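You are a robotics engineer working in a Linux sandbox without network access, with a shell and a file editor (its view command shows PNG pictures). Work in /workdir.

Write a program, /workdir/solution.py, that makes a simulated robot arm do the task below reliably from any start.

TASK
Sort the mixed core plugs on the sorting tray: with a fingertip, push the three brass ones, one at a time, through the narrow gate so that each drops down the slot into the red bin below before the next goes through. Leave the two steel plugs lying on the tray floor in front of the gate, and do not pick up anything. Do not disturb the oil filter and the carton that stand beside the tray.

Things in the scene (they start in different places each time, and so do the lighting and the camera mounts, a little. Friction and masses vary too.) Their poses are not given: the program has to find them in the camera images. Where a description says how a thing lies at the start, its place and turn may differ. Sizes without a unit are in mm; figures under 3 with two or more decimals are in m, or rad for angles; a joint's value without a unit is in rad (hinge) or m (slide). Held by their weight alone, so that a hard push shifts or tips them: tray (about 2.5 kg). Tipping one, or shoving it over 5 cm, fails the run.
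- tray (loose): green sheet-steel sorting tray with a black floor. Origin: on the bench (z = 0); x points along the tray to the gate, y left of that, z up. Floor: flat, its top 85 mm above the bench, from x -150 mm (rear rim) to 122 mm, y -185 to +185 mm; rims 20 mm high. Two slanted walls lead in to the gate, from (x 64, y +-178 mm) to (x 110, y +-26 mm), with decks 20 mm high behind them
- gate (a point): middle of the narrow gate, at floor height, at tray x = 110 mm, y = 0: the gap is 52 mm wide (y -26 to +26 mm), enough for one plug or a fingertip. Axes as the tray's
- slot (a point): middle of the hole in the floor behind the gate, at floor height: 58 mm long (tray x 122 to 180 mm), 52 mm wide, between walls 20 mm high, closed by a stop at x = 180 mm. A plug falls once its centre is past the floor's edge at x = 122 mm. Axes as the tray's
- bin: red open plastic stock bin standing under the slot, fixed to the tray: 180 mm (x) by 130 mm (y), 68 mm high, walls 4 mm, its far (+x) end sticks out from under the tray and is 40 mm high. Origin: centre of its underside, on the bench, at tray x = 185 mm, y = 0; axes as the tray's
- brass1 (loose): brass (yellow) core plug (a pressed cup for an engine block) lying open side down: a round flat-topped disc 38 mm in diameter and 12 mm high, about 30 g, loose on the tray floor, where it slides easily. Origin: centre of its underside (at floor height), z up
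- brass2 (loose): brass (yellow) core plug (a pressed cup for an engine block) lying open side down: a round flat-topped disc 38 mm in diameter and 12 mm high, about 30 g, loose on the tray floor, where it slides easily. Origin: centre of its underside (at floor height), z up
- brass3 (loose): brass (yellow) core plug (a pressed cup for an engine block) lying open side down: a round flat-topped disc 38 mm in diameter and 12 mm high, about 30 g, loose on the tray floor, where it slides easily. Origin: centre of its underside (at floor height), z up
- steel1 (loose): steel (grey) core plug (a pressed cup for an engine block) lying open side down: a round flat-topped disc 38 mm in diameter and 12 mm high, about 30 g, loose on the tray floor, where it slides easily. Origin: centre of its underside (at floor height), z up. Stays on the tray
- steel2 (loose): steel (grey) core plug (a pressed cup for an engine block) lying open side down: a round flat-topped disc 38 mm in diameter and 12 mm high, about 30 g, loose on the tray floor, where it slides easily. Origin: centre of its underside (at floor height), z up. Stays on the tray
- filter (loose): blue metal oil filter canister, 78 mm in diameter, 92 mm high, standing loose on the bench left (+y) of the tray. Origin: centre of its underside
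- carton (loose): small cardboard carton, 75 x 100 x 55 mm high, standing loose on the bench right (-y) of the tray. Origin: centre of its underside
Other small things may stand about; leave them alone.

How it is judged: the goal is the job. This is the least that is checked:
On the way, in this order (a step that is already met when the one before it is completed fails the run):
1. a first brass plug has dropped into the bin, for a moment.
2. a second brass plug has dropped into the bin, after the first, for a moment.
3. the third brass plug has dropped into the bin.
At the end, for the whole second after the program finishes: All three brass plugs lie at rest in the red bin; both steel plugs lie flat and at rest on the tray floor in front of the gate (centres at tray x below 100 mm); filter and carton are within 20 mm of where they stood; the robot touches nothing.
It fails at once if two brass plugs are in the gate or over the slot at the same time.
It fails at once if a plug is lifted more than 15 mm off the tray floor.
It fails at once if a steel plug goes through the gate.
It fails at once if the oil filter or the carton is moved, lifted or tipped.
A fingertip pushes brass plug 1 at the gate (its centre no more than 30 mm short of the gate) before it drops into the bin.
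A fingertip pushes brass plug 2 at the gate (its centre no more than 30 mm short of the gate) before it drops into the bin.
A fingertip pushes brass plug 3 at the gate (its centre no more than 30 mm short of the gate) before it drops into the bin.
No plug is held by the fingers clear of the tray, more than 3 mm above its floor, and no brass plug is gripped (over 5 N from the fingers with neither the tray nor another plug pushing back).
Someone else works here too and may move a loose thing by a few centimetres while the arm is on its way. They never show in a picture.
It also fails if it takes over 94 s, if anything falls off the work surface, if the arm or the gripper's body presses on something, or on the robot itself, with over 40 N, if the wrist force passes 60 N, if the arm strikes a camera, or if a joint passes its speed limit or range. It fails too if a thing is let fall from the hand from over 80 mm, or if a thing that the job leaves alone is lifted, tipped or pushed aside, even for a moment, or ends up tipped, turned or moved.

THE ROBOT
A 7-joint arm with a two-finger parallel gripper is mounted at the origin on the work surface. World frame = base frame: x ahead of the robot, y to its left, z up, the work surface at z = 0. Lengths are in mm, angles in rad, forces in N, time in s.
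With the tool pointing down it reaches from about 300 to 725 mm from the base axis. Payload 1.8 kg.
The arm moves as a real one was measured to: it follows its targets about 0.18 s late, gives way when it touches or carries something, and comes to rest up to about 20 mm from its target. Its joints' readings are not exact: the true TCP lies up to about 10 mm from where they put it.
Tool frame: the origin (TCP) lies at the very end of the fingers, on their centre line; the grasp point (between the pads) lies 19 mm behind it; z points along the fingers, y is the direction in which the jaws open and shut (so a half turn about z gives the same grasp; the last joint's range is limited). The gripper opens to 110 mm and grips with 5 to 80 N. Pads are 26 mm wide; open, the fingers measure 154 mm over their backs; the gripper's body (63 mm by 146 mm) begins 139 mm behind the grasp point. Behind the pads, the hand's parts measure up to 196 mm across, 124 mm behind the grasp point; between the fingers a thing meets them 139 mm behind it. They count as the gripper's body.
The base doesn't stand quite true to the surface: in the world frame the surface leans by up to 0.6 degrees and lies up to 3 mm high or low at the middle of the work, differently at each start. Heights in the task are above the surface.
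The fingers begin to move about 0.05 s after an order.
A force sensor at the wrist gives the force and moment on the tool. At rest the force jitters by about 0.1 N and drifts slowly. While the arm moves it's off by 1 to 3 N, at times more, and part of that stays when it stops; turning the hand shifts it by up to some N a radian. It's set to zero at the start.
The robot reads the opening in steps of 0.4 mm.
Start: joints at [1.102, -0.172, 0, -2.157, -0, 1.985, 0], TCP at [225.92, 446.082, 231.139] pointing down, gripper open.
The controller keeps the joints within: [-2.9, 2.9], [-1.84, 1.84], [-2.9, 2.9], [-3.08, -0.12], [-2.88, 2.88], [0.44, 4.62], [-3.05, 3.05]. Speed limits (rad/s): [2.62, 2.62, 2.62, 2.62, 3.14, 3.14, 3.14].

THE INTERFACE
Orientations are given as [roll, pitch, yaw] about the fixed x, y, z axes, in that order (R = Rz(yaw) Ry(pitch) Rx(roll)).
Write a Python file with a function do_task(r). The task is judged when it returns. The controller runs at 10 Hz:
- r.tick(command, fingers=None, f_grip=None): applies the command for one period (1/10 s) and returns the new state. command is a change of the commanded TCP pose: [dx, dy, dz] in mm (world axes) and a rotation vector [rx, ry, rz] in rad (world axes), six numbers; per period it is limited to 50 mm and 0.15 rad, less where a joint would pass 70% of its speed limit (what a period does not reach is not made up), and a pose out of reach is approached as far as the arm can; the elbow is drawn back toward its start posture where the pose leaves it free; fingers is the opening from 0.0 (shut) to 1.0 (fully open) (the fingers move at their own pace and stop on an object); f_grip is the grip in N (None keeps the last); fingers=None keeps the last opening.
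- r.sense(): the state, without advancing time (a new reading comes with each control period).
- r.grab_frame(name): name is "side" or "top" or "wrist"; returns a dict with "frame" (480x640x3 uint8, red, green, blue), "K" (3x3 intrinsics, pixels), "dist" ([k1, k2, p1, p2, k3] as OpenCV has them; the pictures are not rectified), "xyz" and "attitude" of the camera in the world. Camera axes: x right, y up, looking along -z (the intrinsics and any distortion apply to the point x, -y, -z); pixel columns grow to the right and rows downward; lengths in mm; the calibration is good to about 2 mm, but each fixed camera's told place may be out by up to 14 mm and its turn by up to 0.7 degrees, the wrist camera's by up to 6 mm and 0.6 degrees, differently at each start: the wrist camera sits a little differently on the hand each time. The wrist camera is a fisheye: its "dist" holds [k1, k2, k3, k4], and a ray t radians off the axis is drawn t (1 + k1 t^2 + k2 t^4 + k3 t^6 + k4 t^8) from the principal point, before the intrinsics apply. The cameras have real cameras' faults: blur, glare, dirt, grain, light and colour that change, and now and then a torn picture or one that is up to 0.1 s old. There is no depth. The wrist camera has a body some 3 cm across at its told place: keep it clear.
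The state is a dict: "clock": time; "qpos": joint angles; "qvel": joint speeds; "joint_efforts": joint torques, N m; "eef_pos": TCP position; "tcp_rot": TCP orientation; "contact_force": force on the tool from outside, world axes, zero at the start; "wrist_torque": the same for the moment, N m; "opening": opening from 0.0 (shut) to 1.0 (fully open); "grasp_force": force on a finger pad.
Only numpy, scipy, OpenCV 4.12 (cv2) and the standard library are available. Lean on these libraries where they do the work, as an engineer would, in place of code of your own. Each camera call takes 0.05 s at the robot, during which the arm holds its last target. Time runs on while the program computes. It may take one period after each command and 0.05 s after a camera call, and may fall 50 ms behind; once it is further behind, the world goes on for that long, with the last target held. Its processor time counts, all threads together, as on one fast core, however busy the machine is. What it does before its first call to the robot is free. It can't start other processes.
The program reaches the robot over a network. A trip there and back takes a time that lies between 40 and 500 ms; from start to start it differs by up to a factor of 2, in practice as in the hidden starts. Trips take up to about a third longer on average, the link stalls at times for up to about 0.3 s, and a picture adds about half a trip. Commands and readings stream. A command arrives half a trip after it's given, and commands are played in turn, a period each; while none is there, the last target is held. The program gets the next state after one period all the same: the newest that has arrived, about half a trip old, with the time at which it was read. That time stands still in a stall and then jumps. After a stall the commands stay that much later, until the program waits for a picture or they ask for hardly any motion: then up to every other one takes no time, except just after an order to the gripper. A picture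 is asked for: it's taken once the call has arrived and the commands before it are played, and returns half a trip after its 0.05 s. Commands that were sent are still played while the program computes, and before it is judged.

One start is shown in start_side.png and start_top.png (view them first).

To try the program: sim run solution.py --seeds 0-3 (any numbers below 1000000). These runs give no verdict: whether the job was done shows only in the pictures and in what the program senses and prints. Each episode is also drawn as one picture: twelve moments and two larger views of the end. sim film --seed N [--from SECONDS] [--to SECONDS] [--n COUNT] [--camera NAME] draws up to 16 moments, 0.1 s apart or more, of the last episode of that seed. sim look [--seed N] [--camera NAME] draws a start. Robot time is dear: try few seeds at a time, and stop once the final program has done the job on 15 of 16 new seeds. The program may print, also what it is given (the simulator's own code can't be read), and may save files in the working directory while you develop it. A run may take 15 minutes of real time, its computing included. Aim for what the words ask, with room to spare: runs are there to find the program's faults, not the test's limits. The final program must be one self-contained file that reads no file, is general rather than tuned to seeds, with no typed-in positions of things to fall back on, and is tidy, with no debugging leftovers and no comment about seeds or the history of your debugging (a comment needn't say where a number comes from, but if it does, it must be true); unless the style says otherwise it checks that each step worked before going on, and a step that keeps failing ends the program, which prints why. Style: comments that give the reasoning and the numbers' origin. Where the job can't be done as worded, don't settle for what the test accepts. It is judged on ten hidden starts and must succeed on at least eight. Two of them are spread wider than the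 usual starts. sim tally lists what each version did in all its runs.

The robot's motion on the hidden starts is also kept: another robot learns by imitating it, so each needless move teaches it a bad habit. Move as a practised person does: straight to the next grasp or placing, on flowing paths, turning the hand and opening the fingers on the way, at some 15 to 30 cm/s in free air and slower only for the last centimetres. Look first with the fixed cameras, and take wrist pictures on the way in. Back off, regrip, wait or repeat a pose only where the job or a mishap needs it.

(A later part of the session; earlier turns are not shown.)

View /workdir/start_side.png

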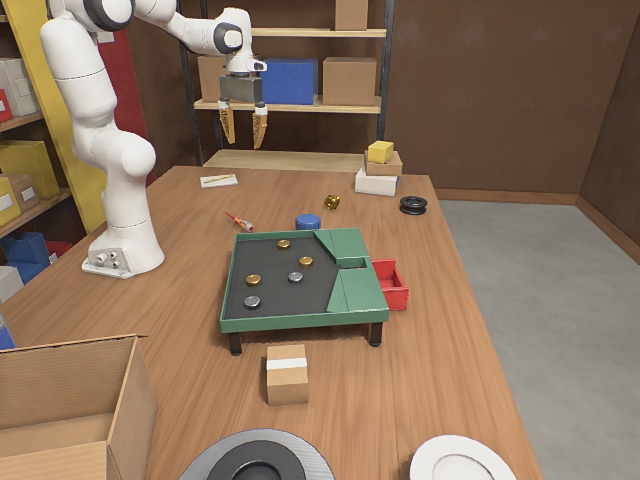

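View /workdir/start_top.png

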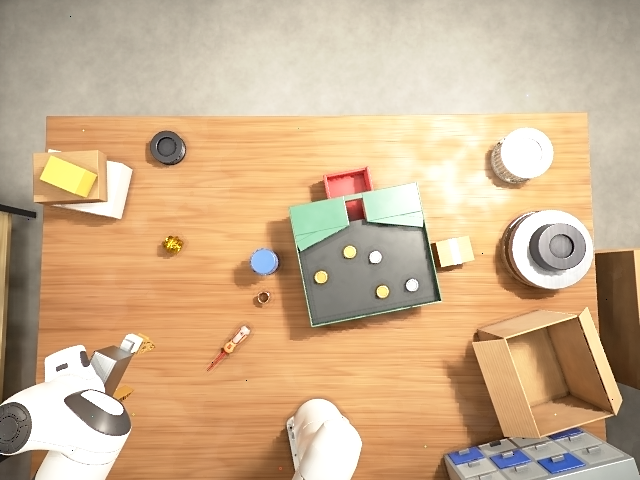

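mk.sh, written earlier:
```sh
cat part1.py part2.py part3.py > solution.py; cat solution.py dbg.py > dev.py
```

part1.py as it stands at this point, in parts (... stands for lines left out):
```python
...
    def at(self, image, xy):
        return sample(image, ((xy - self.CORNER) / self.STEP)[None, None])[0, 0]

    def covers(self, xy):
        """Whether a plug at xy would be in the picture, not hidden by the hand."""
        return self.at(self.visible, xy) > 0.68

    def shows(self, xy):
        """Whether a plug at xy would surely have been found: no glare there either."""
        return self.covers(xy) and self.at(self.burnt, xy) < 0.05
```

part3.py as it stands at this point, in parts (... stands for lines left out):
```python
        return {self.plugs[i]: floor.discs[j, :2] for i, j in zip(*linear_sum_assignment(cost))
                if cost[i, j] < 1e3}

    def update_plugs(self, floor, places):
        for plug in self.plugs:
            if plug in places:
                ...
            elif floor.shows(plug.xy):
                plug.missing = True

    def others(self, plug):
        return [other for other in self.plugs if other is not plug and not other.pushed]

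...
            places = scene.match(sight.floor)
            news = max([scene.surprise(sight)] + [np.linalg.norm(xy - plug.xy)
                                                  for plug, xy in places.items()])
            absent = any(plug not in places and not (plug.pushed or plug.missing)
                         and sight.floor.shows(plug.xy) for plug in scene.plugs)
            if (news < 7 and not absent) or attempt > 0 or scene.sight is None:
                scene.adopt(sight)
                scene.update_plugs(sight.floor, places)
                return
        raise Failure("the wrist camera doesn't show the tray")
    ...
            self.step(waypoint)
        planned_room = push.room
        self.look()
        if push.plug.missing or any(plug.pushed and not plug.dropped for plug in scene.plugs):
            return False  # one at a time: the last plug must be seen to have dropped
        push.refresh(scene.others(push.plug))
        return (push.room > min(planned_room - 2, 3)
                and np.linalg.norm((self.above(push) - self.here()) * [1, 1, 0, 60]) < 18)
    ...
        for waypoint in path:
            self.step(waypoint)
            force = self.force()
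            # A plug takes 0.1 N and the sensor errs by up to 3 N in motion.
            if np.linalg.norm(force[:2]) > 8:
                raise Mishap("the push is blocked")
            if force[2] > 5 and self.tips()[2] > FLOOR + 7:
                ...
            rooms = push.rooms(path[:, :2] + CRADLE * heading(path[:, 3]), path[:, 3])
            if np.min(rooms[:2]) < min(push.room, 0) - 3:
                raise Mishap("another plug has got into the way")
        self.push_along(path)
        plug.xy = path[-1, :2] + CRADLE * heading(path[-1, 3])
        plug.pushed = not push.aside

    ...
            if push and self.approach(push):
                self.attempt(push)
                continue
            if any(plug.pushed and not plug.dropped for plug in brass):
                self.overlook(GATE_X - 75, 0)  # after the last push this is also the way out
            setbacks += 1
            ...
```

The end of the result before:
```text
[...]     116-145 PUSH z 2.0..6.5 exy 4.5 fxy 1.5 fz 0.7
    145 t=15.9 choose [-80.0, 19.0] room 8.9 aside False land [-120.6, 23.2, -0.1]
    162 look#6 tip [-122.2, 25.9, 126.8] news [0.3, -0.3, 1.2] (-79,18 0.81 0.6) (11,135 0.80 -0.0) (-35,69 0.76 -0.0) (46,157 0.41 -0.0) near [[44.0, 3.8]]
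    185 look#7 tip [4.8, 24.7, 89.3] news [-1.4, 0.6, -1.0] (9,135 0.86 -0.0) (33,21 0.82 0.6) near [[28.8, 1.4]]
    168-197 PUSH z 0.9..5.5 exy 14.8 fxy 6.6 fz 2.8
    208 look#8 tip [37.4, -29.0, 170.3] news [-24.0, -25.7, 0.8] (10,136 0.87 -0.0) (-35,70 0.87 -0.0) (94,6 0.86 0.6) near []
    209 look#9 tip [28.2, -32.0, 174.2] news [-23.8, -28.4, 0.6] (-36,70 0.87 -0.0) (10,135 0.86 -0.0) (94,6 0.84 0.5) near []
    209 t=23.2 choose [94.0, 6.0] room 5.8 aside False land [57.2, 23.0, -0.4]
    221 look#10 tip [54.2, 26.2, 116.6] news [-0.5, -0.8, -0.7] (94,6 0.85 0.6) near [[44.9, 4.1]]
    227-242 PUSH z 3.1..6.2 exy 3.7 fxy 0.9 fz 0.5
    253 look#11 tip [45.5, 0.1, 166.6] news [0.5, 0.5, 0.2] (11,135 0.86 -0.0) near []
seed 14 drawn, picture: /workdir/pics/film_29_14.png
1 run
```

```bash
cd /workdir; python3 - <<'E'
def rep(a,b):
    global s
    assert a in s,a
    s=s.replace(a,b)
s=open('part1.py').read()
rep('''    def covers(self, xy):
        """Whether a plug at xy would be in the picture, not hidden by the hand."""
        return self.at(self.visible, xy) > 0.68

    def shows(self, xy):
        """Whether a plug at xy would surely have been found: no glare there either."""
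        return self.covers(xy) and self.at(self.burnt, xy) < 0.05
''','''    def covers(self, xy, share):
        """Whether that share of a plug's rim at xy would be in view."""
        return self.at(self.visible, xy) > share

    def shows(self, xy, share=0.95):
        """Whether a plug at xy would surely have been found: no glare there either."""
        return self.covers(xy, share) and self.at(self.burnt, xy) < 0.05
''')
open('part1.py','w').write(s)
s=open('part3.py').read()
a=s.index("    def update_plugs");b=s.index("    def others")
s=s[:a]+'''    def absent(self, floor, places, cradled):
        """The brass plugs that ought to show in the picture and don't."""
        # The fingers hide about a quarter of a plug that lies against them.
        return [plug for plug in self.plugs if plug.brass and not plug.pushed and plug not in places
                and floor.shows(plug.xy, 0.68 if plug is cradled else 0.95)]

    def update_plugs(self, floor, places, absent):
        for plug in self.plugs:
            if plug in places:
                plug.xy = places[plug]
                plug.pushed = plug.dropped = plug.missing = False
            elif plug in absent:
                plug.missing = True
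            elif plug.pushed and floor.covers(np.array([GATE_X - 5, 0.0]), 0.7):
                plug.dropped = True  # it is neither in the gate nor anywhere near

    def gate_in_doubt(self):
        return any(plug.pushed and not plug.dropped for plug in self.plugs)

'''+s[b:]
a=s.index("            absent = any(");b=s.index("                scene.adopt(sight)")
s=s[:a]+'''            absent = scene.absent(sight.floor, places, cradled)
            if (news < 7 and not absent) or attempt > 0 or scene.sight is None:
'''+s[b:]
rep("update_plugs(sight.floor, places)","update_plugs(sight.floor, places, absent)")
rep('''        if push.plug.missing or any(plug.pushed and not plug.dropped for plug in scene.plugs):
            return False  # one at a time: the last plug must be seen to have dropped
''','''        if push.plug.missing:
            return False
''')
rep('''        self.push_along(path)
        plug.xy''','''        if scene.gate_in_doubt() and not push.aside:  # one at a time
            raise Mishap("the last plug hasn't been seen to drop")
        self.push_along(path)
        plug.xy''')
rep("            if any(plug.pushed and not plug.dropped for plug in brass):","            if push is None:")
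rep('''            # A plug takes 0.1 N and the sensor errs by up to 3 N in motion.
            if np.linalg.norm(force[:2]) > 8:''','''            # A plug takes about 0.1 N and the sensor errs by up to 3 N in motion; the tray was
            # seen to slide at 6.6 N. Tips that brush the floor add their friction.
            if np.linalg.norm(force[:2]) > 4.2 + 0.4 * max(force[2], 0):''')
open('part3.py','w').write(s)
E
cp dev.py dev_old.py; sh mk.sh; (cat dev.py; tail -c +$(( $(stat -c%s dev_old.py) + 1 )) fc.py) > x && mv x fc.py
sim run fc.py --seeds 14 | sed -E 's/\([^)]*\) ?//g' | tail -14; sim run dev.py --seeds 15-20 > o.txt;  sed -E '/look#/s/\([^)]*\) ?//g' o.txt| cut -c1-150
```

```bash
cd /workdir; cat solution.py; awk 'length>105' solution.py
```

```text
    116-145 PUSH z 2.0..6.5 exy 4.5 fxy 1.5 fz 0.7
    145 t=15.9 choose [-80.0, 19.0] room 8.9 aside False land [-120.6, 23.2, -0.1]
    162 look#6 tip [-122.2, 25.9, 126.8] news [0.3, -0.3, 1.2] near [[44.0, 3.8]]
    185 look#7 tip [4.8, 24.7, 89.3] news [-1.4, 0.6, -1.0] near [[28.8, 1.4]]
    197 t=21.6 choose [33.0, 21.0] room 8.9 aside False land [-7.3, 23.7, -0.1]
    208 look#8 tip [-15.2, 4.8, 127.4] news [-13.4, -17.1, 0.4] near []
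    209 look#9 tip [-22.0, 6.0, 117.3] news [-14.1, -17.9, 0.4] near []
    209 APPROACH REDO room -5.3
    209 t=23.2 choose [93.0, 20.0] room -0.0 aside False land [69.0, 50.3, -0.9]
    223 look#10 tip [67.1, 53.6, 112.5] news [-0.0, 0.6, -0.5] near [[42.5, 4.9]]
    229-251 PUSH z 1.9..6.1 exy 2.5 fxy 1.0 fz 0.3
    262 look#11 tip [44.1, -1.0, 167.9] news [0.9, 0.6, 0.4] near []
seed 14 drawn, picture: /workdir/pics/film_30_14.png
1 run
seed 15: ran (21.15 s, 0.25 s of it while the program computed)
  peaks (forces smoothed over 0.04 s; joint_speed as a share of its limit): {'wrist_N': 6.26, 'joint_speed': 0.57}
  printed:
    done: three brass plugs have dropped, two steel plugs lie on the tray
    key 413688
    survey [([-52.0, 100.0], True), ([-53.0, -18.0], True), ([-55.0, -89.0], True), ([36.0, 69.0], False), ([15.0, -101.0], False)][538.0, 171.0]-0.36
    0 t=0.3 choose [-53.0, -18.0] room 8.9 aside False land [-93.8, -23.5, 0.1]
    12 look#0 tip [-235.3, 50.6, 182.6] news [-14.4, 2.8, 2.3] near []
    19 look#1 tip [-99.9, -30.7, 120.5] news [0.5, -4.4, -2.4] near [[46.4, -4.7]]
    33 touch -3.8 aside [-7.6, -0.2, 0.0] twist 0.034
    48 look#2 tip [8.9, -8.7, 87.6] news [0.4, 2.6, -0.9] near [[26.9, 3.4]]
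    33-60 PUSH z 1.5..7.9 exy 3.1 fxy 1.5 fz 6.4
    60 t=6.8 choose [-57.0, -91.0] room 8.9 aside False land [-89.2, -115.8, 0.7]
    77 look#3 tip [-91.2, -117.0, 127.1] news [0.4, -0.9, 1.8] near [[44.2, 0.5]]
    100 look#4 tip [17.4, -31.8, 86.5] news [-1.6, 1.5, -1.7] near [[26.3, 3.9]]
    83-113 PUSH z -0.1..7.8 exy 5.8 fxy 1.5 fz 2.1
    113 t=12.7 choose [-54.0, 100.0] room 8.9 aside False land [-77.4, 133.7, -1.0]
    130 look#5 tip [-80.8, 128.9, 122.7] news [2.9, -5.0, 0.3] near [[39.6, -2.3]]
    156 look#6 tip [10.5, 20.9, 89.4] news [-0.8, 3.4, -0.8] near [[7.2, -52.0], [26.8, 3.0]]
    136-168 PUSH z 2.8..5.7 exy 3.7 fxy 1.7 fz 0.8
    179 look#7 tip [41.6, 10.0, 165.1] news [-0.2, 1.9, -0.0] near []
seed 16: ran (22.63 s, 0.25 s of it while the program computed)
  peaks (forces smoothed over 0.04 s; joint_speed as a share of its limit): {'wrist_N': 5.79, 'joint_speed': 0.5}
  printed:
    done: three brass plugs have dropped, two steel plugs lie on the tray
    key 411036
    survey [([63.0, 15.0], True), ([-101.0, -6.0], True), ([29.0, -105.0], True), ([-68.0, 65.0], False), ([-38.0, -76.0], False)][511.0, -131.0]-0.13
    0 t=0.4 choose [63.0, 15.0] room 8.9 aside False land [28.1, 34.6, -0.5]
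    23 look#0 tip [-89.9, 149.3, 153.9] news [-19.5, -8.4, -3.7] near []
    32 look#1 tip [23.1, 25.9, 122.3] news [-0.3, -2.8, 0.5] near [[40.2, -9.0]]
    44 touch -2.0 aside [-1.1, 3.8, 0.0] twist 0.023
    44-63 PUSH z 1.8..5.7 exy 2.4 fxy 2.1 fz 5.2
    63 t=7.1 choose [27.0, -105.0] room 8.9 aside False land [8.4, -141.9, 1.1]
    82 look#2 tip [4.1, -142.3, 121.7] news [-0.2, 0.1, 1.4] near [[44.5, 3.6], [8.4, 43.6]]
    101 look#3 tip [42.5, -67.1, 89.2] news [-0.6, -1.1, -0.9] near [[27.7, 0.0]]
    88-120 PUSH z 1.5..6.3 exy 3.4 fxy 1.2 fz 1.0
    120 t=13.2 choose [-102.0, -7.0] room 6.7 aside False land [-120.3, -43.4, 1.1]
    139 look#4 tip [-123.6, -44.2, 122.2] news [-0.1, 1.1, -0.1] near [[44.2, 2.2], [1.1, 48.9]]
    173 look#5 tip [7.2, 8.9, 87.8] news [-0.4, -0.4, -1.0] near [[28.1, 0.5]]
    145-185 PUSH z 1.0..6.7 exy 4.4 fxy 1.2 fz 1.4
    196 look#6 tip [47.5, -0.7, 166.6] news [1.2, 0.6, 0.2]  near []
seed 17: ran (23.75 s, 0.22 s of it while the program computed)
  peaks (forces smoothed over 0.04 s; joint_speed as a share of its limit): {'wrist_N': 6.14, 'joint_speed': 0.55}
  printed:
    done: three brass plugs have dropped, two steel plugs lie on the tray
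    key 434800
    survey [([18.0, 110.0], True), ([-97.0, -96.0], True), ([-69.0, 2.0], True), ([23.0, -130.0], False), ([-2.0, -37.0], False)][472.0, -100.0]-0.11
    0 t=0.3 choose [18.0, 110.0] room 8.9 aside False land [-1.1, 146.4, -1.1]
    21 look#0 tip [-117.2, 267.9, 153.8] news [-23.3, 14.6, -11.1] near []
    30 look#1 tip [-11.8, 147.8, 120.8] news [-3.6, -2.6, 0.0] near [[47.0, -6.7], [15.5, -50.9]]
    44 touch -4.6 aside [-1.0, -2.2, 0.0] twist 0.028
    58 look#2 tip [38.5, 66.0, 89.5] news [-0.7, -0.1, 0.8] near [[28.3, 0.0]]
    44-76 PUSH z 1.9..5.4 exy 3.6 fxy 2.2 fz 5.7
    76 t=8.5 choose [-70.0, 3.0] room 8.9 aside False land [-109.8, -5.8, 0.2]
    92 look#3 tip [-110.9, -6.6, 125.9] news [-0.9, 0.6, 1.2] near [[41.0, -0.2]]
    115 look#4 tip [4.6, 16.1, 90.3] news [0.6, -0.9, 0.3] near [[27.7, -0.2]]
    98-128 PUSH z 2.2..5.4 exy 3.6 fxy 1.7 fz 1.2
    128 t=14.0 choose [-101.0, -96.0] room 8.0 aside False land [-119.1, -133.0, 1.1]
    147 look#5 tip [-121.1, -131.6, 121.2] news [1.6, 1.6, -1.2] near [[42.4, 3.7]]
    183 look#6 tip [10.0, 17.4, 90.1] news [-1.5, -1.8, -1.1] near [[27.6, -0.0]]
    153-195 PUSH z 0.8..6.8 exy 4.7 fxy 1.4 fz 1.0
    206 look#7 tip [44.5, -1.0, 167.9] news [1.0, 1.1, 0.6] near []
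seed 18: ran (25.26 s, 0.22 s of it while the program computed)
  peaks (forces smoothed over 0.04 s; joint_speed as a share of its limit): {'wrist_N': 5.56, 'joint_speed': 0.46}
  printed:
    done: three brass plugs have dropped, two steel plugs lie on the tray
    key 416732
    survey [([31.0, 82.0], True), ([25.0, -131.0], True), ([-39.0, -62.0], True), ([-27.0, 43.0], False), ([36.0, -57.0], False)][522.0, 104.0]-0.34
    0 t=0.3 choose [31.0, 82.0] room 8.9 aside False land [8.9, 116.4, -1.0]
    22 look#0 tip [-113.3, 154.2, 143.2] news [-7.1, 6.1, -17.4] near []
    32 look#1 tip [7.2, 115.2, 120.0] news [-0.6, -2.3, -0.1] near [[39.8, -0.1]]
    45 touch -2.3 aside [1.2, 4.5, 0.0] twist 0.032
    56 look#2 tip [40.2, 64.2, 88.1] news [0.3, 0.6, -0.4] near [[28.7, -0.4]]
    45-74 PUSH z 3.2..6.0 exy 3.7 fxy 1.4 fz 5.1
    74 t=8.4 choose [-41.0, -63.0] room 8.9 aside False land [-68.2, -93.5, 0.8]
    90 look#3 tip [-67.6, -94.4, 124.3] news [0.6, -1.1, 0.7] near [[42.2, -1.4]]
    115 look#4 tip [11.3, -9.2, 88.6] news [-0.4, -0.8, -1.4] near [[27.8, 0.0], [13.0, 52.3]]
    96-127 PUSH z 1.2..7.3 exy 2.9 fxy 1.2 fz 0.7
    127 t=14.0 choose [25.0, -131.0] room 3.3 aside False land [41.4, -161.2, 2.1]
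    157 look#5 tip [39.9, -161.8, 122.1] news [1.3, 3.1, 1.5] near [[33.6, 2.1]]
    198 look#6 tip [9.0, -12.2, 88.9] news [-1.2, -3.2, -1.3] near [[27.7, -0.1], [12.0, 50.8]]
    164-210 PUSH z 1.7..5.0 exy 3.4 fxy 1.6 fz 1.2
    221 look#7 tip [42.0, 7.6, 166.0] news [-0.1, 1.7, -0.1] near []
seed 19: ran (21.63 s, 0.25 s of it while the program computed)
  peaks (forces smoothed over 0.04 s; joint_speed as a share of its limit): {'wrist_N': 6.22, 'joint_speed': 0.45}
  printed:
    done: three brass plugs have dropped, two steel plugs lie on the tray
    key 434677
    survey [([-47.0, 9.0], True), ([-30.0, -69.0], True), ([9.0, -131.0], True), ([-83.0, 93.0], False), ([8.0, 112.0], False)][539.0, 108.0]-0.34
    0 t=0.5 choose [-47.0, 9.0] room 8.9 aside False land [-87.9, 12.3, -0.1]
    13 look#0 tip [-235.0, 109.4, 182.0] news [-5.1, 11.7, -4.1] near []
    21 look#1 tip [-95.5, 15.5, 121.9] news [-1.5, -3.6, -1.5] near [[47.5, 3.4]]
    32 touch 0.2 aside [-3.9, 0.2, 0.0] twist 0.043
    46 look#2 tip [6.8, 7.4, 88.7] news [0.1, 2.5, 0.2] near [[27.4, 2.0]]
    32-58 PUSH z 1.7..5.4 exy 3.5 fxy 1.5 fz 6.6
    58 t=7.1 choose [-32.0, -69.0] room 8.9 aside False land [-66.3, -90.8, 0.6]
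    73 look#3 tip [-65.1, -91.1, 125.0] news [0.5, -2.7, 0.5] near [[39.9, -0.2]]
    93 look#4 tip [10.9, -41.8, 87.8] news [-0.4, 0.4, -0.3] near [[27.8, -0.2]]
    79-107 PUSH z 0.8..7.1 exy 3.9 fxy 1.0 fz 1.3
    107 t=12.3 choose [8.0, -131.0] room 6.6 aside False land [-24.6, -155.2, 0.6]
    123 look#5 tip [-23.6, -157.1, 125.3] news [1.2, 1.4, 0.7] near [[40.1, -2.8]]
    147 look#6 tip [44.4, -69.7, 87.1] news [-0.8, -0.4, -1.0] near [[27.7, -0.5]]
    129-167 PUSH z 1.3..6.6 exy 4.1 fxy 1.3 fz 1.3
    178 look#7 tip [41.2, 8.9, 166.7] news [-0.8, 1.2, 0.2] near []
seed 20: ran (21.71 s, 0.17 s of it while the program computed)
  peaks (forces smoothed over 0.04 s; joint_speed as a share of its limit): {'wrist_N': 6.05, 'joint_speed': 0.48}
  printed:
    done: three brass plugs have dropped, two steel plugs lie on the tray
    key 429279
    survey [([64.0, 3.0], True), ([26.0, -86.0], True), ([-56.0, 132.0], True), ([-95.0, 24.0], False), ([-31.0, -126.0], False)][517.0, 14.0]0.02
    0 t=0.3 choose [64.0, 3.0] room 8.9 aside False land [24.4, 6.6, -0.1]
    20 look#0 tip [-70.6, 101.3, 157.3] news [-14.4, -9.6, 5.8] near [[19.1, -28.7]]
    28 look#1 tip [21.1, -0.4, 122.4] news [-0.4, -1.0, -0.8] near [[42.7, -8.0]]
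    40 touch -1.7 aside [0.6, 1.5, 0.0] twist 0.028
    40-56 PUSH z 1.5..6.1 exy 1.9 fxy 1.8 fz 6.2
    56 t=6.5 choose [25.0, -87.0] room 8.9 aside False land [16.5, -126.5, 1.4]
    78 look#2 tip [16.3, -129.1, 120.4] news [3.0, -0.0, -0.1] near [[-7.4, -45.8], [43.8, 1.3], [8.8, 35.1]]
    97 look#3 tip [29.7, -56.4, 89.1] news [-2.0, -0.8, -0.9] near [[28.8, 0.7], [6.4, 43.2]]
    84-113 PUSH z 1.4..5.2 exy 6.4 fxy 1.6 fz 0.8
    113 t=12.5 choose [-56.0, 133.0] room 6.8 aside False land [-90.0, 155.0, -0.6]
    131 look#4 tip [-94.8, 153.1, 121.6] news [-3.2, -1.3, -0.8] near [[42.6, -1.2]]
    157 look#5 tip [28.5, 53.7, 88.5] news [1.6, 2.4, -0.6] near [[28.4, -0.2]]
    137-173 PUSH z 0.5..6.3 exy 3.0 fxy 1.3 fz 1.5
    184 look#6 tip [47.3, 0.6, 167.1] news [1.3, -0.0, 0.4] near []
seed 15 drawn, picture: /workdir/pics/film_36_15.png
seed 16 drawn, picture: /workdir/pics/film_36_16.png
seed 17 drawn, picture: /workdir/pics/film_36_17.png
seed 18 drawn, picture: /workdir/pics/film_36_18.png
seed 19 drawn, picture: /workdir/pics/film_36_19.png
seed 20 drawn, picture: /workdir/pics/film_36_20.png
6 run
```

```text
"""Push the three brass core plugs through the gate of the sorting tray.

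The fingers are held a little apart, so that a plug rests against the two tips
and follows the hand like a coin in front of a fork; it is never between the pads.
The top camera finds the tray and the plugs. After that everything is measured in
the tray's own frame: each wrist picture shows tray, plugs and fingertips together,
so the errors of the camera mounts and of the joint readings drop out.

Units: mm, rad, s, N. A "pose" is a 4x4 matrix; a "waypoint" is (x, y, z, yaw) of
the TCP in the tray frame, with the tool pointing down.
"""
from collections import deque
from dataclasses import dataclass

import cv2
import numpy as np
from scipy.interpolate import BPoly
from scipy.ndimage import gaussian_filter1d, maximum_filter
from scipy.optimize import least_squares, linear_sum_assignment
from scipy.spatial.transform import Rotation

cv2.setNumThreads(1)  # all threads' time is charged, so more of them gain nothing

# Tray and plugs, from the task description.
FLOOR, DECK = 85.0, 105.0
REAR_X, SIDE_Y = -150.0, 185.0
GATE_X, GATE_Y = 110.0, 26.0
WALL_X, WALL_Y = 64.0, 178.0       # outer end of a slanted wall
WALL_NORMAL = np.array([GATE_Y - WALL_Y, WALL_X - GATE_X]) / np.hypot(WALL_Y - GATE_Y, GATE_X - WALL_X)
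EDGE_X, STOP_X = 122.0, 180.0      # the slot's two ends
PLUG_R, PLUG_TOP = 19.0, FLOOR + 12.0
# The tray's outside, measured in camera pictures.
OUTER_REAR, OUTER_FRONT, OUTER_SIDE = -154.0, 196.5, 189.5

# Fingers. The half width is from the task; the thickness at several heights above
# the tip was measured in wrist pictures.
FULL_OPENING = 110.0
FINGER_HALF = 13.0
FINGER_HEIGHTS = np.array([0.0, 20.0, 40.0, 60.0])
FINGER_THICKNESS = np.array([1.5, 10.5, 19.5, 27.0])
# A 20 mm gap meets the plug 32 degrees to either side, which centres it, and the two
# fingers together (40 mm at deck height) still fit the 52 mm gate.
GAP = 20.0
CRADLE = FINGER_HALF + np.sqrt(PLUG_R**2 - (GAP / 2)**2)  # TCP to a cradled plug's centre


class Failure(Exception):
    """A step keeps failing; the message says which."""


# ---------------------------------------------------------------- geometry

def pose(xyz, rotation):
    matrix = np.eye(4)
    matrix[:3, :3], matrix[:3, 3] = rotation.as_matrix(), xyz
    return matrix


def planar(x, y, z, yaw):
    return pose([x, y, z], Rotation.from_euler("z", yaw))


def transform(matrix, points):
    return points @ matrix[:3, :3].T + matrix[:3, 3]


def yaw_of(matrix):
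    return np.arctan2(matrix[1, 0], matrix[0, 0])


def wrap(angle):
    return (angle + np.pi) % (2 * np.pi) - np.pi


def heading(yaw):
    return np.stack([np.cos(yaw), np.sin(yaw)], -1)


def tool_pose(state):
    return pose(state["eef_pos"], Rotation.from_euler("xyz", state["tcp_rot"]))


# ---------------------------------------------------------------- pictures

class Picture:
    """One frame with its lens. Camera poses here use OpenCV's axes."""

    def __init__(self, shot):
        self.K, self.dist = shot["K"], np.asarray(shot["dist"], float)
        self.fisheye = len(self.dist) == 4
        self.told = pose(shot["xyz"], Rotation.from_euler("xyz", shot["attitude"])
                         * Rotation.from_euler("x", np.pi))
        rgb = cv2.GaussianBlur(shot["frame"].astype(np.float32), (0, 0), 0.8)
        self.burnt = (rgb[..., 1] > 235).astype(np.float32)
        # Glare lays a smooth veil over the picture. The darkest spot of each neighbourhood
        # shows how thick it is there; most of that is taken off.
        darkest = cv2.erode(cv2.resize(rgb, (160, 120), interpolation=cv2.INTER_AREA).min(2),
                            np.ones((35, 35), np.uint8))
        rgb = np.maximum(rgb - 0.8 * cv2.resize(cv2.blur(darkest, (35, 35)), (640, 480))[..., None], 0)
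        level = float(rgb[::8, ::8].mean()) + 1.0
        # Logarithms make colour ratios and contrasts the same in dim and bright light;
        # the offset keeps the grain of dark areas from being blown up.
        self.log = cv2.log(rgb + (4.0 + 0.12 * level))
        self.green = self.log[..., 1] - self.log[..., 0]
        self.orange = self.log[..., 0] - self.log[..., 2]
        # For placing edges a plain difference is better: blur doesn't shift its steps.
        self.paint = (rgb[..., 1] - rgb[..., 0]) / level

    def project(self, camera, points):
        """Pixels of points given in the frame in which the camera has that pose."""
        rays = (points.reshape(-1, 3) - camera[:3, 3]) @ camera[:3, :3]
        rays[:, 2] = np.maximum(rays[:, 2], 1.0)
        if self.fisheye:
            pixels = cv2.fisheye.distortPoints((rays[:, :2] / rays[:, 2:])[None], self.K, self.dist)
        else:
            pixels = cv2.projectPoints(rays, np.zeros(3), np.zeros(3), self.K, self.dist)[0]
        return pixels.reshape(*points.shape[:-1], 2)

    def plan_view(self, camera, corner, step, size):
        """Pixels of a level grid: columns run along x, rows along y, from the corner."""
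        grid_to_ray = camera[:3, :3].T @ np.c_[[step, 0, 0], [0, step, 0], corner - camera[:3, 3]]
        lens = cv2.fisheye if self.fisheye else cv2
        maps = lens.initUndistortRectifyMap(self.K, self.dist, np.linalg.inv(grid_to_ray),
                                            np.eye(3), size, cv2.CV_32FC1)
        return np.dstack(maps)


def sample(image, pixels):
    return cv2.remap(image, pixels.astype(np.float32), None, cv2.INTER_LINEAR,
                     borderMode=cv2.BORDER_REPLICATE)


def inside_frame(pixels, border=4):
    return ((pixels > border) & (pixels < np.array([640, 480]) - border)).all(-1)


def finger_point(side, height, x=FINGER_HALF, outer=False):
    """A point of a finger's inner or outer face, in the tool frame."""
    thickness = np.interp(height, FINGER_HEIGHTS, FINGER_THICKNESS) if outer else 0.0
    return np.stack(np.broadcast_arrays(x, side * (GAP / 2 + thickness), -height), -1)


def open_view(picture, mount):
    """Mask of the wrist picture's pixels that neither hand nor lens rim hides."""
    mask = np.zeros((480, 640), np.uint8)
    cv2.circle(mask, (320, 240), 325, 1, -1)
    mask[352:] = 0  # the gripper's body, as seen in wrist pictures
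    outline = np.vstack([finger_point(-1, FINGER_HEIGHTS[::-1], outer=True),
                         finger_point(1, FINGER_HEIGHTS, outer=True),
                         # The finger holders, as seen in wrist pictures.
                         [[14, 56, -110], [14, 56, -150], [14, -56, -150], [14, -56, -110]]])
    polygon = np.round(picture.project(mount, outline)).astype(np.int32)
    cv2.fillPoly(mask, [polygon], 0)
    cv2.polylines(mask, [polygon], True, 0, 5)
    return mask


# ---------------------------------------------------------------- finding the tray

def slopes_of(image, blur):
    image = cv2.GaussianBlur(image, (0, 0), blur)
    return np.dstack([cv2.Sobel(image, -1, *axis) / 8 for axis in ((1, 0), (0, 1))])


def levelled(slopes, faint):
    """Slopes cut to about unit size, so that a match counts outline, not contrast."""
    return slopes / (np.linalg.norm(slopes, axis=2, keepdims=True) + np.float32(faint))


def search_tray(picture, camera, mask, reach, yaws):
    """Coarse place of the tray within `reach` of the origin of the camera's frame.

    Greenness rises from the wood to the black floor and again to the decks. The outlines
    of tray and decks are matched against its slopes in a plan view at deck height.
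    """
    step, half = 7.0, 39  # the template's 550 mm hold the tray at any turn
    cells = half + int(reach / step)
    pixels = picture.plan_view(camera, np.array([-cells * step, -cells * step, DECK]),
                               step, (2 * cells + 1,) * 2)
    seen = cv2.erode(np.uint8(inside_frame(pixels) & (sample(mask, pixels) > 0)), np.ones((3, 3)))
    slopes = levelled(slopes_of(sample(picture.green, pixels), 0.8), 0.02) * seen[..., None]
    deck = [[STOP_X, GATE_Y], [GATE_X, GATE_Y], [WALL_X, WALL_Y], [WALL_X, OUTER_SIDE],
            [OUTER_FRONT, OUTER_SIDE]]
    whole = [[OUTER_REAR, OUTER_SIDE], [OUTER_FRONT, OUTER_SIDE]]
    centre = np.array([(OUTER_REAR + OUTER_FRONT) / 2, 0.0])
    best = (-np.inf, None)
    for yaw in yaws:
        turn = planar(0, 0, 0, yaw)[:2, :2]
        template = np.zeros((2 * half + 1,) * 2, np.float32)
        for shade, left in ((1.0, whole), (2.0, deck)):
            outline = np.vstack([left, np.multiply(left[::-1], [1, -1])])
            corners = np.round(((outline - centre) @ turn.T / step + half) * 16).astype(np.int32)
            cv2.fillPoly(template, [corners], shade, shift=4)
        scores = cv2.matchTemplate(slopes, slopes_of(template, 0.8), cv2.TM_CCORR)
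        _, score, _, cell = cv2.minMaxLoc(scores)
        if score > best[0]:
            xy = (np.array(cell) + half - cells) * step - turn @ centre
            best = (score, planar(*xy, 0, yaw))
    return best[1]


def tray_edges(eye, fine):
    """Points on the tray's edges, each with the level direction in which green falls off.

    Where the eye sees a wall's face, the green ends at the wall's foot, and the top is
    only a change of shade: good for the fine fit, but misleading before it.
    """
    slanted = ((GATE_X - 1, GATE_Y + 3), (WALL_X + 3, WALL_Y - 10), WALL_NORMAL)
    lines = [  # left half only: start, end, direction, height; corners are left out
        (*slanted, DECK), (*slanted, FLOOR),
        ((GATE_X + 3, GATE_Y), (STOP_X - 4, GATE_Y), (0, -1), DECK),
        ((STOP_X, 4), (STOP_X, GATE_Y - 4), (-1, 0), DECK),
        ((EDGE_X, 3), (EDGE_X, GATE_Y - 7), (1, 0), FLOOR),  # black floor against red bin
        ((OUTER_REAR + 10, OUTER_SIDE), (OUTER_FRONT - 6, OUTER_SIDE), (0, 1), DECK),
        ((OUTER_FRONT, 5), (OUTER_FRONT, OUTER_SIDE - 6), (1, 0), DECK),
        ((OUTER_REAR, 8), (OUTER_REAR, OUTER_SIDE - 10), (-1, 0), DECK)]
    points, normals = [], []
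    for start, end, normal, z in lines:
        count = int(np.hypot(*np.subtract(end, start)) / 8) + 2
        for mirror in ([1, 1], [1, -1]):
            line, out = np.linspace(start, end, count) * mirror, np.multiply(normal, mirror)
            face_seen = (eye[:2] - line[0]) @ out > 0
            if z == DECK:
                wanted = fine or not face_seen
            else:
                wanted = face_seen or start[0] == EDGE_X
            if wanted:
                points.append(np.c_[line, np.full(count, z)])
                normals.append(np.tile([*out, 0.0], (count, 1)))
    return np.vstack(points), np.vstack(normals)


def nearest_edges(picture, image, camera, points, normals, reach):
    """The steepest fall of green within `reach` pixels across each model edge point."""
    pixels = picture.project(camera, points)
    along = picture.project(camera, points + np.cross(normals, [0, 0, 1.0])) - pixels
    along /= np.linalg.norm(along, axis=1, keepdims=True) + 1e-9
    across = along[:, ::-1] * [1, -1]
    outward = picture.project(camera, points + normals) - pixels
    across *= np.sign((outward * across).sum(1))[:, None]
    shifts = np.arange(-reach - 1, reach + 1.1, 0.5)
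    line = pixels[:, None] + shifts[:, None] * across[:, None]
    profile = sum(sample(image, line + k * along[:, None]) for k in (-2, 0, 2)) / 3
    fall = profile[:, :-4] - profile[:, 4:]
    return pixels + shifts[2:-2][fall.argmax(1), None] * across, across, fall.max(1)


def fit_tray(picture, camera, mask, slack):
    """Refine the camera's pose in the tray frame on the tray's edges.

    `slack` is how far the tray may plausibly be turned and shifted (3 + 3 numbers).
    Returns the pose and the share of the clear edge points that agree with it, which
    is low for a torn picture or a wrong fit.
    """
    def moved(change):
        return pose(change[3:], Rotation.from_rotvec(change[:3])) @ camera

    def misses(change):
        return ((picture.project(moved(change), points) - found) * across).sum(1)

    change = np.zeros(6)
    for reach, fine in ((12, False), (6, False), (3, True), (2, True))[0 if picture.fisheye else 1:]:
        points, normals = tray_edges(moved(change)[:3, 3], fine)
        pixels = picture.project(moved(change), points)
        seen = inside_frame(pixels, 8) & (sample(mask, pixels[None])[0] > 0)
        if seen.sum() < 40:
            return camera, 0.0
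        points, normals = points[seen], normals[seen]
        found, across, fall = nearest_edges(picture, picture.paint if fine else picture.green,
                                            moved(change), points, normals, reach)
        weight, scatter = np.clip(fall / 0.08, 0, 1), max(reach / 4, 0.6)
        change = least_squares(lambda c: np.r_[weight * misses(c), c / slack * scatter], change,
                               loss="cauchy", f_scale=scatter, x_scale=slack, max_nfev=8).x
    agree = np.abs(misses(change)) < 1.3
    return moved(change), weight[agree].sum() / max(weight.sum(), 0.5 * len(weight))


# ---------------------------------------------------------------- finding tips and plugs

def tip_shift(picture, orange, mount):
    """How far the fingertips lie from where the told mount puts them, in camera axes.

    The outline of the last 40 mm of the orange fingers is matched against `orange`.
    """
    heights = FINGER_HEIGHTS[:3]
    drawn = np.zeros((480, 640), np.uint8)
    for side in (-1, 1):
        corners = np.vstack([finger_point(side, heights, outer=True), finger_point(side, heights),
                             finger_point(side, heights, x=-FINGER_HALF)])
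        hull = cv2.convexHull(np.round(picture.project(mount, corners) * 16).astype(np.int32))
        cv2.fillConvexPoly(drawn, hull, 255, cv2.LINE_AA, shift=4)
    tip = np.linalg.inv(mount)[:3, 3]
    u, v = np.round(picture.project(mount, np.array([FINGER_HALF, 0, 0]))).astype(int)
    reach = 11  # pixels: 6 mm and 0.6 degrees of mount error, with a little to spare
    shape = drawn[v - 8:v + 20, u - 50:u + 50].astype(np.float32)
    window = orange[v - 8 - reach:v + 20 + reach, u - 50 - reach:u + 50 + reach]
    # Matching slopes, not areas, makes the background's own colour drop out.
    score = cv2.matchTemplate(slopes_of(window, 0.3), slopes_of(shape, 0.3), cv2.TM_CCORR)
    return np.r_[(peak_near(score, np.unravel_index(score.argmax(), score.shape)) - reach)
                 * np.linalg.norm(tip) / picture.K[0, 0], 0.0]


def peak_near(score, cell):
    """(column, row) of a score map's peak, to a fraction of a cell."""
    row, column = cell
    patch = cv2.getRectSubPix(score, (5, 5), (float(column), float(row)))
    moments = cv2.moments(np.maximum(patch - np.median(patch), 0) + 1e-9)
    return np.array([column - 2 + moments["m10"] / moments["m00"],
                     row - 2 + moments["m01"] / moments["m00"]])


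def wall_distance(points):
    """Distance from points on the floor to the nearest rim, slanted wall or slot wall."""
    x, y = points[..., 0] - GATE_X, np.abs(points[..., 1]) - GATE_Y
    slanted = x * WALL_NORMAL[0] + y * WALL_NORMAL[1]
< truncated lines 316-727 >
....linalg.inv(moved) @ expected)
        if agreement < 0.75:
            agreement, camera = max((agreement, camera), fit_from(expected), key=lambda fit: fit[0])
        if agreement < 0.6:  # good fits gave 0.65 to 1
            return None
        return Sight(picture.told, camera, FloorView(picture, camera, mask))

    def place_mount(self):
        tip = np.linalg.inv(self.told_mount)[:3, 3]
        shift = self.tips_aside + self.tips_deeper * tip / np.linalg.norm(tip)
        self.mount = self.told_mount @ planar(*-shift, 0)

    def tool_in(self, sight):
        """The fingertips' true pose in the tray frame when the picture was taken."""
        return sight.camera @ np.linalg.inv(self.mount)

    def cradle_in(self, sight):
        return transform(self.tool_in(sight), np.array([CRADLE, 0, 0]))[:2]

    def tray_by(self, sight):
        """The tray's pose that puts the read TCP where the picture shows the tips.

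        The hand is turned and tilted a little more than the readings say, which would skew
        the tray about the tips. In logged moves the floor sloped about 0.6 times as much as
        the pictures had it; the twist comes from comparing with the fixed camera.
        """
        read, seen = sight.told @ np.linalg.inv(self.told_mount), self.tool_in(sight)
        angles = Rotation.from_matrix(read[:3, :3] @ seen[:3, :3].T).as_euler("xyz")
        rotation = Rotation.from_euler("xyz", angles * [0.6, 0.6, 1] + [0, 0, self.twist])
        return pose(read[:3, 3] - rotation.apply(seen[:3, 3]), rotation)

    def surprise(self, sight):
        """How far the picture puts the fingertips from where they were believed to be."""
        believed = np.linalg.inv(self.tray) @ sight.told @ np.linalg.inv(self.told_mount)
        return np.linalg.norm(believed[:3, 3] - self.tool_in(sight)[:3, 3])

    def adopt(self, sight):
        self.sight, self.tray = sight, self.tray_by(sight)

    def touched_floor(self, z):
        """The tips met the floor when believed at height z: the one thing no picture tells."""
        self.tips_deeper += z - FLOOR
        twist = wrap(self.surveyed_yaw - yaw_of(self.tray))
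        if abs(twist) < 0.05:  # more than that, and someone has turned the tray
            self.twist = twist
        self.place_mount()
        self.adopt(self.sight)

    def match(self, floor):
        """Pair the plugs with the discs found: {plug: place}."""
        cost = np.full((len(self.plugs), len(floor.discs)), 1e3)
        for i, plug in enumerate(self.plugs):
            for j, (x, y, score, yellow) in enumerate(floor.discs):
                distance = np.linalg.norm(plug.xy - [x, y])
                # Glare can bleach brass, but nothing makes steel yellow.
                if not plug.brass and yellow > 0.25:
                    continue
                bleached = plug.brass and yellow < YELLOW
                if score < self.SURE:
                    reach = 7
                elif bleached:
                    reach = 30 if plug.pushed else 70
                else:
                    reach = 500 if plug.brass else 100
                if distance < reach:  # a dropped plug comes back only for a disc left over
                    cost[i, j] = distance + 25 * bleached + 300 * plug.dropped
        return {self.plugs[i]: floor.discs[j, :2] for i, j in zip(*linear_sum_assignment(cost))
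                if cost[i, j] < 1e3}

    def absent(self, floor, places, cradled):
        """The brass plugs that ought to show in the picture and don't."""
        # The fingers hide about a quarter of a plug that lies against them.
        return [plug for plug in self.plugs if plug.brass and not plug.pushed and plug not in places
                and floor.shows(plug.xy, 0.68 if plug is cradled else 0.95)]

    def update_plugs(self, floor, places, absent):
        for plug in self.plugs:
            if plug in places:
                plug.xy = places[plug]
                plug.pushed = plug.dropped = plug.missing = False
            elif plug in absent:
                plug.missing = True
            elif plug.pushed and floor.covers(np.array([GATE_X - 5, 0.0]), 0.7):
                plug.dropped = True  # it is neither in the gate nor anywhere near

    def gate_in_doubt(self):
        return any(plug.pushed and not plug.dropped for plug in self.plugs)

    def others(self, plug):
        return [other for other in self.plugs if other is not plug and not other.pushed]


# ---------------------------------------------------------------- the job

class Mishap(Exception):
    """A push can't go on as planned; the hand lifts and tries anew."""


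class Sorter:
    def __init__(self, robot):
        self.robot = robot
        self.scene = Scene(robot)
        self.arm = Arm(robot)
        self.floor_known = False
        self.free_force = np.zeros(3)

    def here(self):
        """The current goal as a waypoint."""
        return self.scene.to_tray(self.arm.goal)

    def tips(self):
        """The newest reading as a waypoint."""
        return self.scene.to_tray(self.arm.reading())

    def force(self):
        return self.arm.state["contact_force"] - self.free_force

    def step(self, waypoint):
        if self.arm.time > 90:
            raise Failure("out of time")
        self.arm.step(self.scene.to_world(waypoint))

    def look(self, meanwhile=None, cradled=None):
        """Bring the scene up to date from the wrist camera.

        `meanwhile` is the next waypoint, sent so that the arm moves during the computing.
        A picture taken in motion may be stale or torn, so news of more than a few
        millimetres is believed only if it is there in the next picture too.
        """
        scene = self.scene
        for attempt in range(5):
            shot = self.robot.grab_frame("wrist")
            self.step(meanwhile if meanwhile is not None and attempt == 0 else self.here())
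            sight = scene.interpret(shot)
            if sight is None:
                continue
            if cradled:
                cradled.xy = scene.cradle_in(sight)
            places = scene.match(sight.floor)
            news = max([scene.surprise(sight)] + [np.linalg.norm(xy - plug.xy)
                                                  for plug, xy in places.items()])
            absent = scene.absent(sight.floor, places, cradled)
            if (news < 7 and not absent) or attempt > 0 or scene.sight is None:
                scene.adopt(sight)
                scene.update_plugs(sight.floor, places, absent)
                return
        raise Failure("the wrist camera doesn't show the tray")

    def choose(self):
        """The easiest brass plug's push; if steel bars every way, a push that clears it."""
        scene = self.scene
        pushes = [Push(plug, scene.others(plug)) for plug in scene.plugs
                  if plug.brass and not plug.pushed]
        if not pushes:
            return None
        best = min(pushes, key=lambda push: push.cost)
        if best.room < 1.5:
            way = best.ways(best.shape[None], 40)[0][0]
            steel = min((plug for plug in scene.plugs if not plug.brass),
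                        key=lambda plug: np.linalg.norm(way - plug.xy, axis=1).min())
            if np.linalg.norm(way - steel.xy, axis=1).min() < 2 * PLUG_R + 8 and steel.tries < 2:
                aside = Push(steel, scene.others(steel), aside=True)
                if aside.room > 0:
                    return aside
        return best

    @staticmethod
    def above(push):
        return np.insert(push.waypoints()[0], 2, LOOK_Z)

    def approach(self, push):
        """Fly to above the landing place and look. False if it is then no longer the place."""
        scene = self.scene
        # Until the floor has been felt, the tips' height is in doubt: stop higher.
        margin = np.array([0, 0, 0 if self.floor_known else 8, 0])
        path = flight(self.here(), self.above(push) + margin)
        if scene.sight is None:
            # The top camera may be 25 mm out: a picture on the way in corrects that.
            near = np.argmax(np.linalg.norm(path[:, :2] - path[-1, :2], axis=1) < 75)
            for waypoint in path[:near]:
                self.step(waypoint)
            goals = [scene.to_world(waypoint) for waypoint in path[near:]]
            self.look(path[near])
            push.refresh(scene.others(push.plug))
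            path = np.array([scene.to_tray(goal) for goal in goals[1:] or goals])
            correction = self.above(push) + margin - path[-1]
            path += ease(np.linspace(0, 1, len(path) + 1)[1:, None]) * correction
        for waypoint in path:
            self.step(waypoint)
        planned_room = push.room
        self.look()
        if push.plug.missing:
            return False
        push.refresh(scene.others(push.plug))
        return (push.room > min(planned_room - 2, 3)
                and np.linalg.norm((self.above(push) - self.here()) * [1, 1, 0, 60]) < 18)

    def land(self, push):
        """Lower the tips behind the plug."""
        start, end = self.here(), self.above(push)
        self.free_force = self.arm.state["contact_force"].copy()
        # Until the floor has been felt, the tips' height may be 6 mm out.
        end[2] = HOVER_Z if self.floor_known else FLOOR + 6
        ticks = 6 if np.linalg.norm((end - start)[:2]) < 8 else 8
        for u in np.arange(1, ticks + 1) / ticks:
            waypoint = start + ease(2 * u) * (end - start)
            waypoint[2] = start[2] + ease(u) * (end[2] - start[2])
            if self.here()[2] > PLUG_TOP + 3 >= waypoint[2]:
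                for _ in range(10):  # don't dip between the plugs while still off to a side
                    if np.linalg.norm(self.arm.error[:2]) < 4:
                        break
                    self.step(self.here())
            self.step(waypoint)
            if not self.floor_known and u >= 0.8:
                break
        if not self.floor_known:
            self.feel_floor(end)

    def feel_floor(self, waypoint):
        """Creep down at 25 mm/s until the floor pushes back."""
        for z in np.arange(self.here()[2] - 2.5, FLOOR - 22, -2.5):
            self.step(np.r_[waypoint[:2], z, waypoint[3]])
            self.arm.held_up_until = self.arm.time + 0.55
            if self.force()[2] > 2.2:
                if self.tips()[2] > FLOOR + 8:
                    raise Mishap("the tips came down on something")
                self.scene.touched_floor(self.tips()[2])
                self.floor_known = True
                self.arm.goal[2] = self.arm.reading()[2]  # go on from where the tips are
                return
        raise Mishap("the tips found no floor")

    def push_along(self, path):
        for waypoint in path:
            self.step(waypoint)
            force = self.force()
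            # A plug takes about 0.1 N and the sensor errs by up to 3 N in motion; the tray was
            # seen to slide at 6.6 N. Tips that brush the floor add their friction.
            if np.linalg.norm(force[:2]) > 4.2 + 0.4 * max(force[2], 0):
                raise Mishap("the push is blocked")
            if force[2] > 5 and self.tips()[2] > FLOOR + 7:
                raise Mishap("the tips came down on something")

    def push_plug(self, push):
        scene, plug = self.scene, push.plug
        path = timed_push(push.waypoints())
        # One look shortly before the gate, if the way is long enough for errors to build up.
        left = np.linalg.norm(path[:, :2] - path[-1, :2], axis=1)
        check = np.argmax(left < 70)
        if not push.aside and left[0] > 100:
            self.push_along(path[:check])
            self.look(path[check], cradled=plug)
            if plug.missing or np.linalg.norm(plug.xy - scene.cradle_in(scene.sight)) > 9:
                raise Mishap("the plug has slipped off the tips")
            path = path[check + 1:]
            push.others = np.array([other.xy for other in scene.others(plug)])
            rooms = push.rooms(path[:, :2] + CRADLE * heading(path[:, 3]), path[:, 3])
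            if np.min(rooms[:2]) < min(push.room, 0) - 3:
                raise Mishap("another plug has got into the way")
        if scene.gate_in_doubt() and not push.aside:  # one at a time
            raise Mishap("the last plug hasn't been seen to drop")
        self.push_along(path)
        plug.xy = path[-1, :2] + CRADLE * heading(path[-1, 3])
        plug.pushed = not push.aside

    def back_off(self):
        """Take the load off a plug, so that the rising fingers don't tip it."""
        waypoint = self.tips()
        waypoint[:2] -= 4 * heading(waypoint[3])
        waypoint[2] = max(waypoint[2], HOVER_Z)
        for _ in range(3):
            self.step(waypoint)

    def overlook(self, x, y):
        """Raise the hand over a place and look: all the floor ahead of it is then in view."""
        for waypoint in flight(self.here(), np.array([x, y, DECK + 60, 0])):
            self.step(waypoint)
        self.look()

    def search(self, found, what):
        """Look over the whole tray from its rear; glare moves if the viewpoint does."""
        for y in (0, -90, 90):
            self.overlook(REAR_X, y)
            if found():
                return
        raise Failure(f"no camera shows {what}")

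    def run(self):
        scene = self.scene
        if not scene.plugs:
            self.search(lambda: scene.take_stock(scene.sight.floor), "three brass and two steel plugs")
        brass = [plug for plug in scene.plugs if plug.brass]
        setbacks = 0
        while not all(plug.dropped for plug in brass):
            if any(plug.missing for plug in brass):
                self.search(lambda: not any(plug.missing for plug in brass), "a lost brass plug")
            push = self.choose()
            if push and self.approach(push):
                self.attempt(push)
                continue
            if push is None:
                self.overlook(GATE_X - 75, 0)  # after the last push this is also the way out
            setbacks += 1
            if setbacks > 10:
                raise Failure("the pictures keep disagreeing about where the plugs are")
        if any(plug.xy[0] > 100 for plug in scene.plugs if not plug.brass):
            raise Failure("a steel plug lies in the gate")

    def attempt(self, push):
        push.plug.tries += 1
        if push.plug.tries > 4:
            raise Failure("a plug is still on the tray after four pushes")
        try:
            self.land(push)
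            self.push_plug(push)
        except Mishap as mishap:
            print(f"{mishap}; trying again")
            self.back_off()


def do_task(r):
    try:
        Sorter(r).run()
        print("done: three brass plugs have dropped, two steel plugs lie on the tray")
    except Failure as failure:
        print(f"stopped: {failure}")
        offset = tcp @ np.linalg.solve(self.JOINT_SPRING + flange.T @ self.FLANGE_SPRING @ flange, torque)
```

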